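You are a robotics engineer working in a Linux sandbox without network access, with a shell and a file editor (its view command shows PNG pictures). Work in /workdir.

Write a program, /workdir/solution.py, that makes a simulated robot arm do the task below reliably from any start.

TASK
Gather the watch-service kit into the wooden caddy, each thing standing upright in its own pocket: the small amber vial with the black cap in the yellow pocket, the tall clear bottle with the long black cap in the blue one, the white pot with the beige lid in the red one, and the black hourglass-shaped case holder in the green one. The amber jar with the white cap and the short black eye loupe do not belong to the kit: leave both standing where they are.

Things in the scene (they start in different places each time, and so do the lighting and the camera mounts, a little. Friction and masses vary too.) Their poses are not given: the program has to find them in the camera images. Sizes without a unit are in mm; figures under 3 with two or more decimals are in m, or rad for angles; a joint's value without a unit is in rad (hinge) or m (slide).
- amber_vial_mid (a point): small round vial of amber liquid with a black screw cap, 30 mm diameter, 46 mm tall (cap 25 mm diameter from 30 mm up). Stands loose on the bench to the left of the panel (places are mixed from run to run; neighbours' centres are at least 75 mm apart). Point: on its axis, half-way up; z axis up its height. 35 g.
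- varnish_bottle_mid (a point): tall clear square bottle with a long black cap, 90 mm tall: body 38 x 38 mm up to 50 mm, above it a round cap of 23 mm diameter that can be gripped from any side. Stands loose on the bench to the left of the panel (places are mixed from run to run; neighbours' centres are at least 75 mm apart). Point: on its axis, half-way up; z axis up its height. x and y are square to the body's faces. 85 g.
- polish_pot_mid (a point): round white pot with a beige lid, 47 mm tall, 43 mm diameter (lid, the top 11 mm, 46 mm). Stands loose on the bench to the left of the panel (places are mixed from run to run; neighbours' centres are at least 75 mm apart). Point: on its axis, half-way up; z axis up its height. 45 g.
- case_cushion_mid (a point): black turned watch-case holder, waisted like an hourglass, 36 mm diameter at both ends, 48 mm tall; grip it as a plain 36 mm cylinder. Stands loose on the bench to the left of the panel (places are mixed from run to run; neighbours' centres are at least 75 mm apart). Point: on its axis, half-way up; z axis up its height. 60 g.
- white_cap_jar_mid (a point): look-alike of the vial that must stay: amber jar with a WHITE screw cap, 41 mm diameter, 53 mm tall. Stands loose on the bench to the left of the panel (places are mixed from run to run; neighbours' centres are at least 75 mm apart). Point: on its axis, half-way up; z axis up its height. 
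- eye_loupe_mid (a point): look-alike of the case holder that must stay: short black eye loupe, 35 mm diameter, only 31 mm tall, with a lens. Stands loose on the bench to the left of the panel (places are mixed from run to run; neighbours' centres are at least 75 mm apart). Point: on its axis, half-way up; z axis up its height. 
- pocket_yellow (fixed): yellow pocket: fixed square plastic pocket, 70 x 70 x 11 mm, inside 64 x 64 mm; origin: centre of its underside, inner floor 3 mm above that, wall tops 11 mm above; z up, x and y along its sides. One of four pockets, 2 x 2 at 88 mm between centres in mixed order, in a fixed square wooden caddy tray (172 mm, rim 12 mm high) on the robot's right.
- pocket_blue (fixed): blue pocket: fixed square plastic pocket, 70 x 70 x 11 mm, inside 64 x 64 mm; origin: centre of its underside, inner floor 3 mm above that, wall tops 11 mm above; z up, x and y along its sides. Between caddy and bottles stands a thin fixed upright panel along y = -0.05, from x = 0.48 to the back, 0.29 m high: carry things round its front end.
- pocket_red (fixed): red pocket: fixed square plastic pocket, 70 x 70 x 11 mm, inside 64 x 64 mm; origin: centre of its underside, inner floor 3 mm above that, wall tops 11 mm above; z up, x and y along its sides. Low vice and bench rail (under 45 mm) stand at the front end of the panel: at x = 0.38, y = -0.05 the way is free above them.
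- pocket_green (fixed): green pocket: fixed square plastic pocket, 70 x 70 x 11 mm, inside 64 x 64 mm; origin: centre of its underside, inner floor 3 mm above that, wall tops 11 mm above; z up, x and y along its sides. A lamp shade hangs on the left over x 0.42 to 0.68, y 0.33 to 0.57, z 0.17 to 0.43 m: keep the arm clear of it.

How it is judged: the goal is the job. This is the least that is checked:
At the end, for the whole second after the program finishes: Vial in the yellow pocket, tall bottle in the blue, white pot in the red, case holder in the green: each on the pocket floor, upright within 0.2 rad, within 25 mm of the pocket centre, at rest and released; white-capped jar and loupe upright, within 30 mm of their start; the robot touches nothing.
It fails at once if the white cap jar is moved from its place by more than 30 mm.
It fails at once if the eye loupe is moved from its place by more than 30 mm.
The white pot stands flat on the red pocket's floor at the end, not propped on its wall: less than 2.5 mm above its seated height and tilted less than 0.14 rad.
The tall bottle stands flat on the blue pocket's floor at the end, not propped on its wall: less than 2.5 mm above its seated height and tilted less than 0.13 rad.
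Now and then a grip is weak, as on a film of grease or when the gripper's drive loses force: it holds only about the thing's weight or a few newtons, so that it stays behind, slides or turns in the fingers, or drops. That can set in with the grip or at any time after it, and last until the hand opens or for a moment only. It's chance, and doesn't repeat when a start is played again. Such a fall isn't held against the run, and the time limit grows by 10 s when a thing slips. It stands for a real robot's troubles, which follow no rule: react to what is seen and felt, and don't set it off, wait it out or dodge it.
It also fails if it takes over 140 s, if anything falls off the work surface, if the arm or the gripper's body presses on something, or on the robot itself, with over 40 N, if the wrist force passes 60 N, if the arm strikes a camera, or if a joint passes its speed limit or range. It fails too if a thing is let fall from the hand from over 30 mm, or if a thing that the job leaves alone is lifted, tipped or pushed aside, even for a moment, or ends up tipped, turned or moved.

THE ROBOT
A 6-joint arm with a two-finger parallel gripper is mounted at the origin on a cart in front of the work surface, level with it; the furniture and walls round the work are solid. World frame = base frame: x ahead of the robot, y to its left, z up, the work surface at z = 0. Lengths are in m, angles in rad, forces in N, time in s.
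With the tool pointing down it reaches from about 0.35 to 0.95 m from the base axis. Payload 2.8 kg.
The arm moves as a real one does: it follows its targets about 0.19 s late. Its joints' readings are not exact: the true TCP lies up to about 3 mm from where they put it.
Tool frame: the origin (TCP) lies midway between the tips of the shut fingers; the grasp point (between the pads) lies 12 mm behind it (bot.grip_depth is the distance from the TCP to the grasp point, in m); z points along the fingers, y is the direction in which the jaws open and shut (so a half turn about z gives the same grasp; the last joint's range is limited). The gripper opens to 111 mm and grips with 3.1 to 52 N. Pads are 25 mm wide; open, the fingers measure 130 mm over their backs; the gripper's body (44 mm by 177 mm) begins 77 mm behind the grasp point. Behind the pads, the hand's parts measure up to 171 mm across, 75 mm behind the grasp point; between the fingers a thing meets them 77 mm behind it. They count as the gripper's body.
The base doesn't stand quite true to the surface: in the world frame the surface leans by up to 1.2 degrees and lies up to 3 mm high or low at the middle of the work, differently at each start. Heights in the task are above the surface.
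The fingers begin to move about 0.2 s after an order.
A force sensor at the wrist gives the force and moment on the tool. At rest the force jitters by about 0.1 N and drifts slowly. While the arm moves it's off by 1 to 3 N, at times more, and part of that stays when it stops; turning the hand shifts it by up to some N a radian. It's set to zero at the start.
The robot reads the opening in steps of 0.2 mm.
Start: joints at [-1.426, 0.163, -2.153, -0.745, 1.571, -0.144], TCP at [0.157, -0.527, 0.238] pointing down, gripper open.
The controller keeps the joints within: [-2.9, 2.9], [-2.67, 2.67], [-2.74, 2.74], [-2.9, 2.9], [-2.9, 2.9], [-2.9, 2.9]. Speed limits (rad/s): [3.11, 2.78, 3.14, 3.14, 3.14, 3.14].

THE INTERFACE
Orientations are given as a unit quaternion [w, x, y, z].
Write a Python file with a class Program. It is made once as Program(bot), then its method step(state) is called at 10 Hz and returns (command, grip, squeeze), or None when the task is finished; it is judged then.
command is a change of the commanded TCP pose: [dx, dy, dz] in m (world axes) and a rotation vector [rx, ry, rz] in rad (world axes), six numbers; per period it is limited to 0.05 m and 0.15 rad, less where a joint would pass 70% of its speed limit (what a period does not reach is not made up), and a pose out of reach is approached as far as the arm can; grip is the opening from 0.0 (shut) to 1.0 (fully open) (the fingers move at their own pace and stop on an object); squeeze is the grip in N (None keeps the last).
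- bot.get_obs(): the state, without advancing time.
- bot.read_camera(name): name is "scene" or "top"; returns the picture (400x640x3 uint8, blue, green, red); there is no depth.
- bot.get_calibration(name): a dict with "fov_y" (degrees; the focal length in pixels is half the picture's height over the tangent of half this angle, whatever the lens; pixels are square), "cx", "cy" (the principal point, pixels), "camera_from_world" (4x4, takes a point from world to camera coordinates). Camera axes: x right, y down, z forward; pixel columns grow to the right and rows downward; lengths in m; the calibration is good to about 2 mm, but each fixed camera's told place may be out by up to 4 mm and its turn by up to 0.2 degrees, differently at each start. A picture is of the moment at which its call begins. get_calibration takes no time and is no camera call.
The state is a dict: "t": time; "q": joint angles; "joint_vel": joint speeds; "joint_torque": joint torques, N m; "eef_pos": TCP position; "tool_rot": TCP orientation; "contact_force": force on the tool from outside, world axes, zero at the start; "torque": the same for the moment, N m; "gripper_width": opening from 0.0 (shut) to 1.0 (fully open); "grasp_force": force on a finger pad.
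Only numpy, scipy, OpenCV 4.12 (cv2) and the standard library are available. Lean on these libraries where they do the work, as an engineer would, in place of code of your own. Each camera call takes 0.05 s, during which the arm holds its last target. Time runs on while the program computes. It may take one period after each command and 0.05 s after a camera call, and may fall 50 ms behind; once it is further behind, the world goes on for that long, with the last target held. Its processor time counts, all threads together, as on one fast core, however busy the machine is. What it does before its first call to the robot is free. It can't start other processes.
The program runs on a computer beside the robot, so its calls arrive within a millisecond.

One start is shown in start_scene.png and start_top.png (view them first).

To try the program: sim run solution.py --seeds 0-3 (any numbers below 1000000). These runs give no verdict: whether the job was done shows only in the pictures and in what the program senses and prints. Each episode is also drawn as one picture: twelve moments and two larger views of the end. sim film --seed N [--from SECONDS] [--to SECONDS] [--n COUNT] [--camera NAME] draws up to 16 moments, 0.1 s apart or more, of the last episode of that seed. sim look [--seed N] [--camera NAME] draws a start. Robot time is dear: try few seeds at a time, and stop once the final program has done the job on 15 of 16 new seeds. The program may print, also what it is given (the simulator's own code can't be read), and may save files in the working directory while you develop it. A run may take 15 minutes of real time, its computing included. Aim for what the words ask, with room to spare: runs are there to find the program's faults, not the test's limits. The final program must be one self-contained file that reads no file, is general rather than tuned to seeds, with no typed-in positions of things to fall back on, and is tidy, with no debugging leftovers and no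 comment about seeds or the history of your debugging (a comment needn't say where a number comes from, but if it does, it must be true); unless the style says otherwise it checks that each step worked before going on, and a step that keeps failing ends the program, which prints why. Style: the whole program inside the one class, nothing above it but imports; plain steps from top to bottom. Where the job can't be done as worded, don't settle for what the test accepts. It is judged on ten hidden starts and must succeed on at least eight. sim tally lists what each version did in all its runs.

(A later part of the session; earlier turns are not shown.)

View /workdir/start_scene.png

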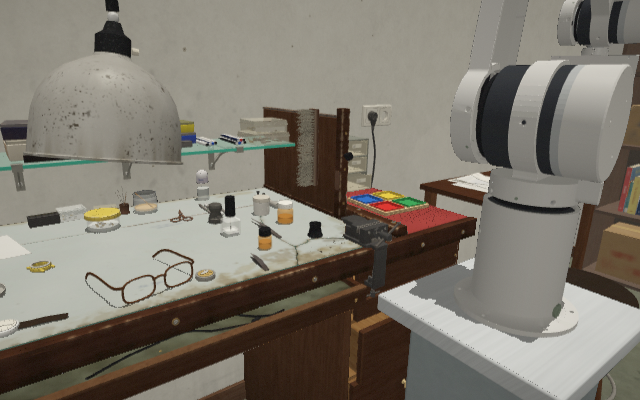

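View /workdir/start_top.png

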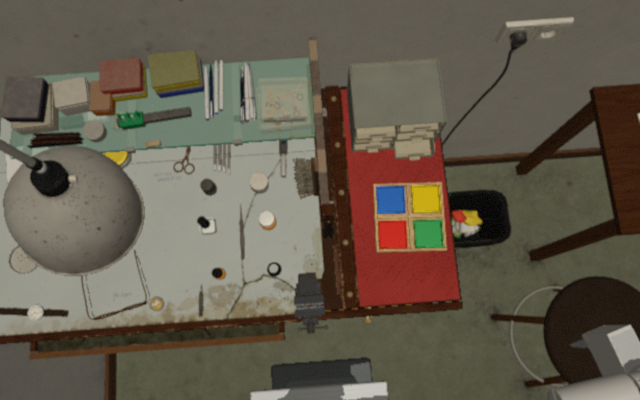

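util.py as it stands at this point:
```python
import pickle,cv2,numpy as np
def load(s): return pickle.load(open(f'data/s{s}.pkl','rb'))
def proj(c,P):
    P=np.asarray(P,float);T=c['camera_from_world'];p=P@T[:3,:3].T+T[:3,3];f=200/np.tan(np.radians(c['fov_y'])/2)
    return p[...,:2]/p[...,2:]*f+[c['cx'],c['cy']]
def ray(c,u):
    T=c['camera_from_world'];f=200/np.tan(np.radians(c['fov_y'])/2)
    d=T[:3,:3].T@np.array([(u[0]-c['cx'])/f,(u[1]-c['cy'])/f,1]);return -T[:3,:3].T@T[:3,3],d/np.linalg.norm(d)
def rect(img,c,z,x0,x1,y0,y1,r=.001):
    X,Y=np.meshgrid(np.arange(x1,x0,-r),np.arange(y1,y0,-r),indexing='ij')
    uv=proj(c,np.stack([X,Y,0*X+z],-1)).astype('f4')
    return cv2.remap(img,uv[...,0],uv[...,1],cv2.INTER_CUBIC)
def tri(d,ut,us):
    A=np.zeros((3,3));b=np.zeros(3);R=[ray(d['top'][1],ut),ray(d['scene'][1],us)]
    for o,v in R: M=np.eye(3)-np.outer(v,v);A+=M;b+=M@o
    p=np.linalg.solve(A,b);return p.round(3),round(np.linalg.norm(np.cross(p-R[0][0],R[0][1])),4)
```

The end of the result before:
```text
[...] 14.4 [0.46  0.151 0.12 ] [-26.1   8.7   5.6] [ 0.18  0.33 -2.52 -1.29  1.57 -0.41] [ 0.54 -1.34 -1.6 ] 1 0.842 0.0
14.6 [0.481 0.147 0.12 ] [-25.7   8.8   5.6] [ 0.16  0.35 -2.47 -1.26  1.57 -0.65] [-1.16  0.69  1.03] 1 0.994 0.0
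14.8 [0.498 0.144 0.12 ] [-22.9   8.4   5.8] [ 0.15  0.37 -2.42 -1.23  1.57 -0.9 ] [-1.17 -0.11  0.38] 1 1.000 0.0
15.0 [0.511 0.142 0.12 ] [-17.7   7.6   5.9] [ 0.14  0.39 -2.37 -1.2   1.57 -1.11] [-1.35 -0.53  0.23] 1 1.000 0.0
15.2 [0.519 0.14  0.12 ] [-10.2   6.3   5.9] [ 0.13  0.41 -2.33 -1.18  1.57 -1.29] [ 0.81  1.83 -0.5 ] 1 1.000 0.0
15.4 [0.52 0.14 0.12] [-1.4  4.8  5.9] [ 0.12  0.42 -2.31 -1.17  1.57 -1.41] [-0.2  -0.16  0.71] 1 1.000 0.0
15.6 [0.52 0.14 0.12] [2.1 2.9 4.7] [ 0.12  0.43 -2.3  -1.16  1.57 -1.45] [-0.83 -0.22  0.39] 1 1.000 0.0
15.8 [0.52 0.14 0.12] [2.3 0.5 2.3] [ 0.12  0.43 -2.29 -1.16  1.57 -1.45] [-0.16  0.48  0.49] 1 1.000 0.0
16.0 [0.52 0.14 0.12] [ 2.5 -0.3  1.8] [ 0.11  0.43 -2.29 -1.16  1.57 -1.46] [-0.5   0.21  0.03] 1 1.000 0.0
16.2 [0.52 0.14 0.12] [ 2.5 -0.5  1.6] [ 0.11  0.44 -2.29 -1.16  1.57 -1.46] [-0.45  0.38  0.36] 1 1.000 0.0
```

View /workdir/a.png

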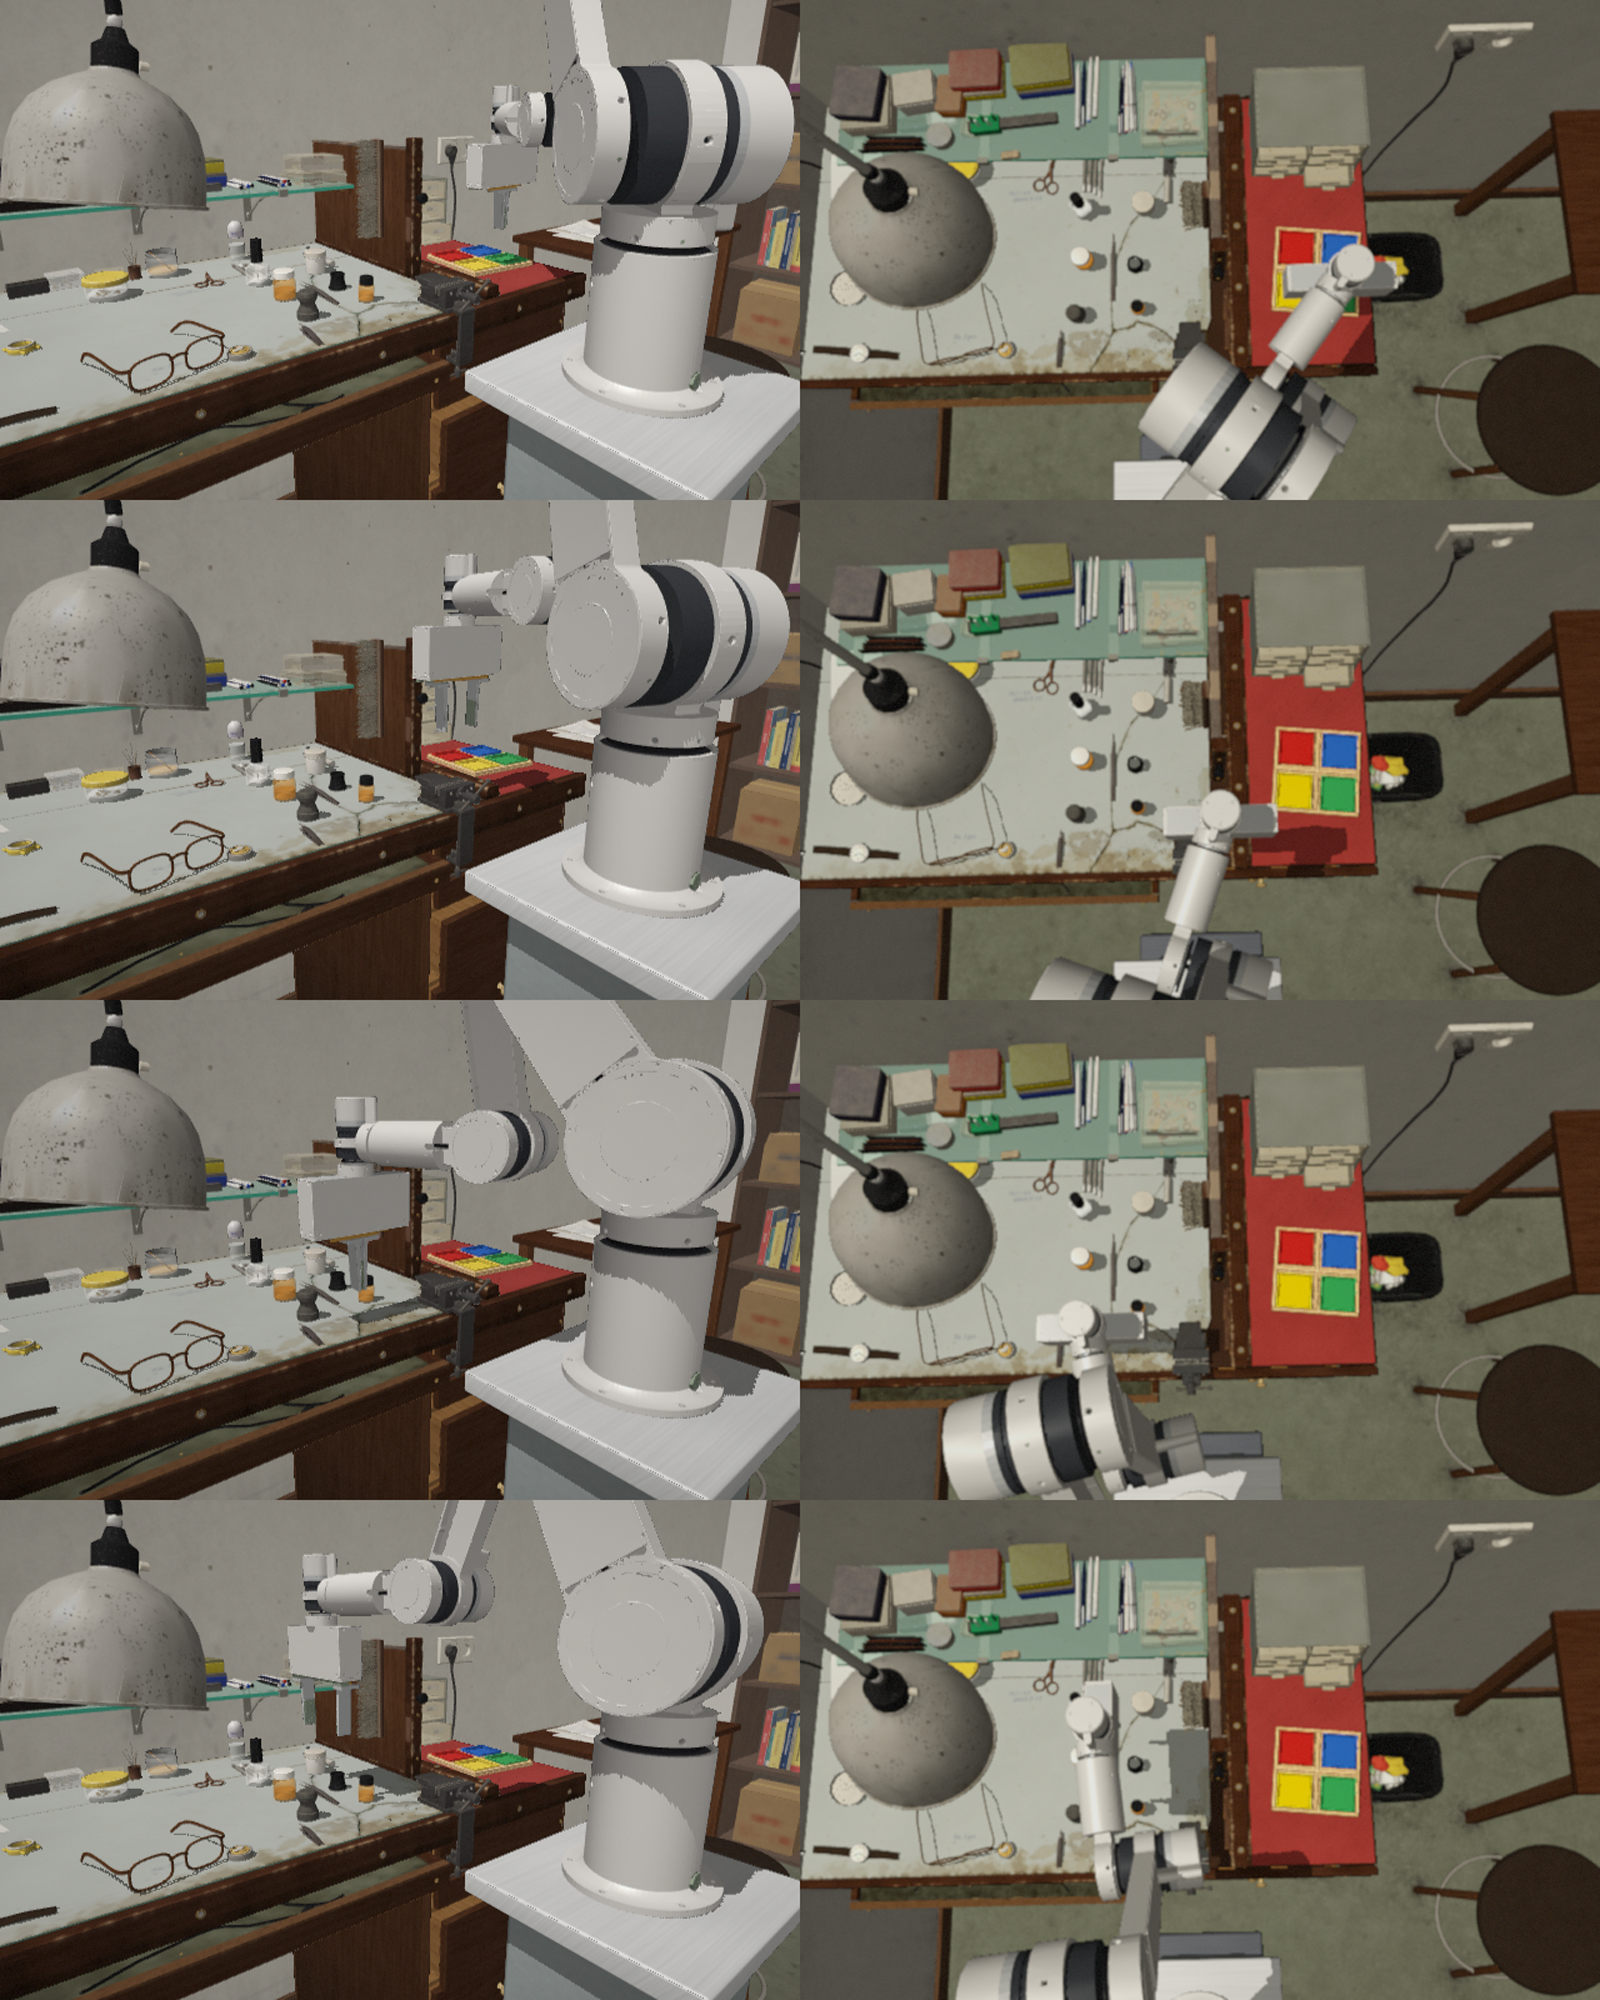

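```bash
cd /workdir; cat > kin.py <<'E'
from util import *
from scipy.spatial.transform import Rotation as R
from scipy.optimize import least_squares
np.set_printoptions(precision=4,suppress=True,linewidth=200)
log,sh=pickle.load(open('data/probe.pkl','rb'))
Q=np.array([l[0]['q'] for l in log]);P=np.array([l[0]['eef_pos'] for l in log])
def fk(k,Q):
    d,h,a,b,c=k
    r=a*np.sin(Q[:,1])+b*np.sin(Q[:,1]-Q[:,2])+c; z=h+a*np.cos(Q[:,1])+b*np.cos(Q[:,1]-Q[:,2])
    return np.c_[r*np.cos(Q[:,0])-d*np.sin(Q[:,0]),r*np.sin(Q[:,0])+d*np.cos(Q[:,0]),z]
r=least_squares(lambda k:(fk(k,Q)-P).ravel(),[.08,0,.4,.4,.19]);print(r.x,abs(r.fun).max(),(Q[:,1]-Q[:,2]+Q[:,3])[::20])
out=[]
for i in (4,6):
    d=sh[i];st=d['st'];q=st['q'];p=st['eef_pos'];e=np.array([np.cos(q[0]),np.sin(q[0]),0]);l=np.array([-e[1],e[0],0]);z=np.array([0,0,1.])
    M=R.from_quat(st['tool_rot'],scalar_first=True).as_matrix()
    row=[]
    for n,(x0,y0) in(('scene',(210,20)),('top',(160,180))):
        im=cv2.resize(d[n][0][0][y0:y0+220,x0:x0+240],None,fx=4,fy=4,interpolation=cv2.INTER_CUBIC)
        def pl(P,c=(0,0,255)): cv2.polylines(im,[((proj(d[n][1],P)-[x0,y0]+.5)*4).astype('i4')],True,c,1,cv2.LINE_AA)
        w=p+.245*z;w1=w-r.x[4]*e;t=np.linspace(0,6.28,30)[:,None]
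        for o in(.02,-.125): pl(w1+o*l+.045*(np.cos(t)*e+np.sin(t)*z))
        for o in(.04,.14): pl(w-o*e+.03*(np.cos(t)*l+np.sin(t)*z),(255,0,0))
        for o in(.2,.3): pl(p+o*z+.03*(np.cos(t)*l+np.sin(t)*e),(255,0,255))
        for o in(.0885,.185): pl(p+np.array([[1,1,0],[1,-1,0],[-1,-1,0],[-1,1,0]])*[.022,.0885,0]@M.T+o*z,(0,200,0))
        pl(p+np.array([[1,1,0],[1,-1,0],[-1,-1,0],[-1,1,0]])*[.0125,st['gripper_width']*.0555+.0095,0]@M.T,(0,200,0))
        row.append(im)
    out.append(np.hstack(row))
cv2.imwrite('a.png',np.vstack(out))
E
python3 kin.py
```

View /workdir/a.png

```text
[0.0792 0.067  0.4168 0.3522 0.2191] 0.0024490472582878037 [1.5724 1.5667 1.5675 1.5738 1.562  1.5702 1.5741 1.5625]
```

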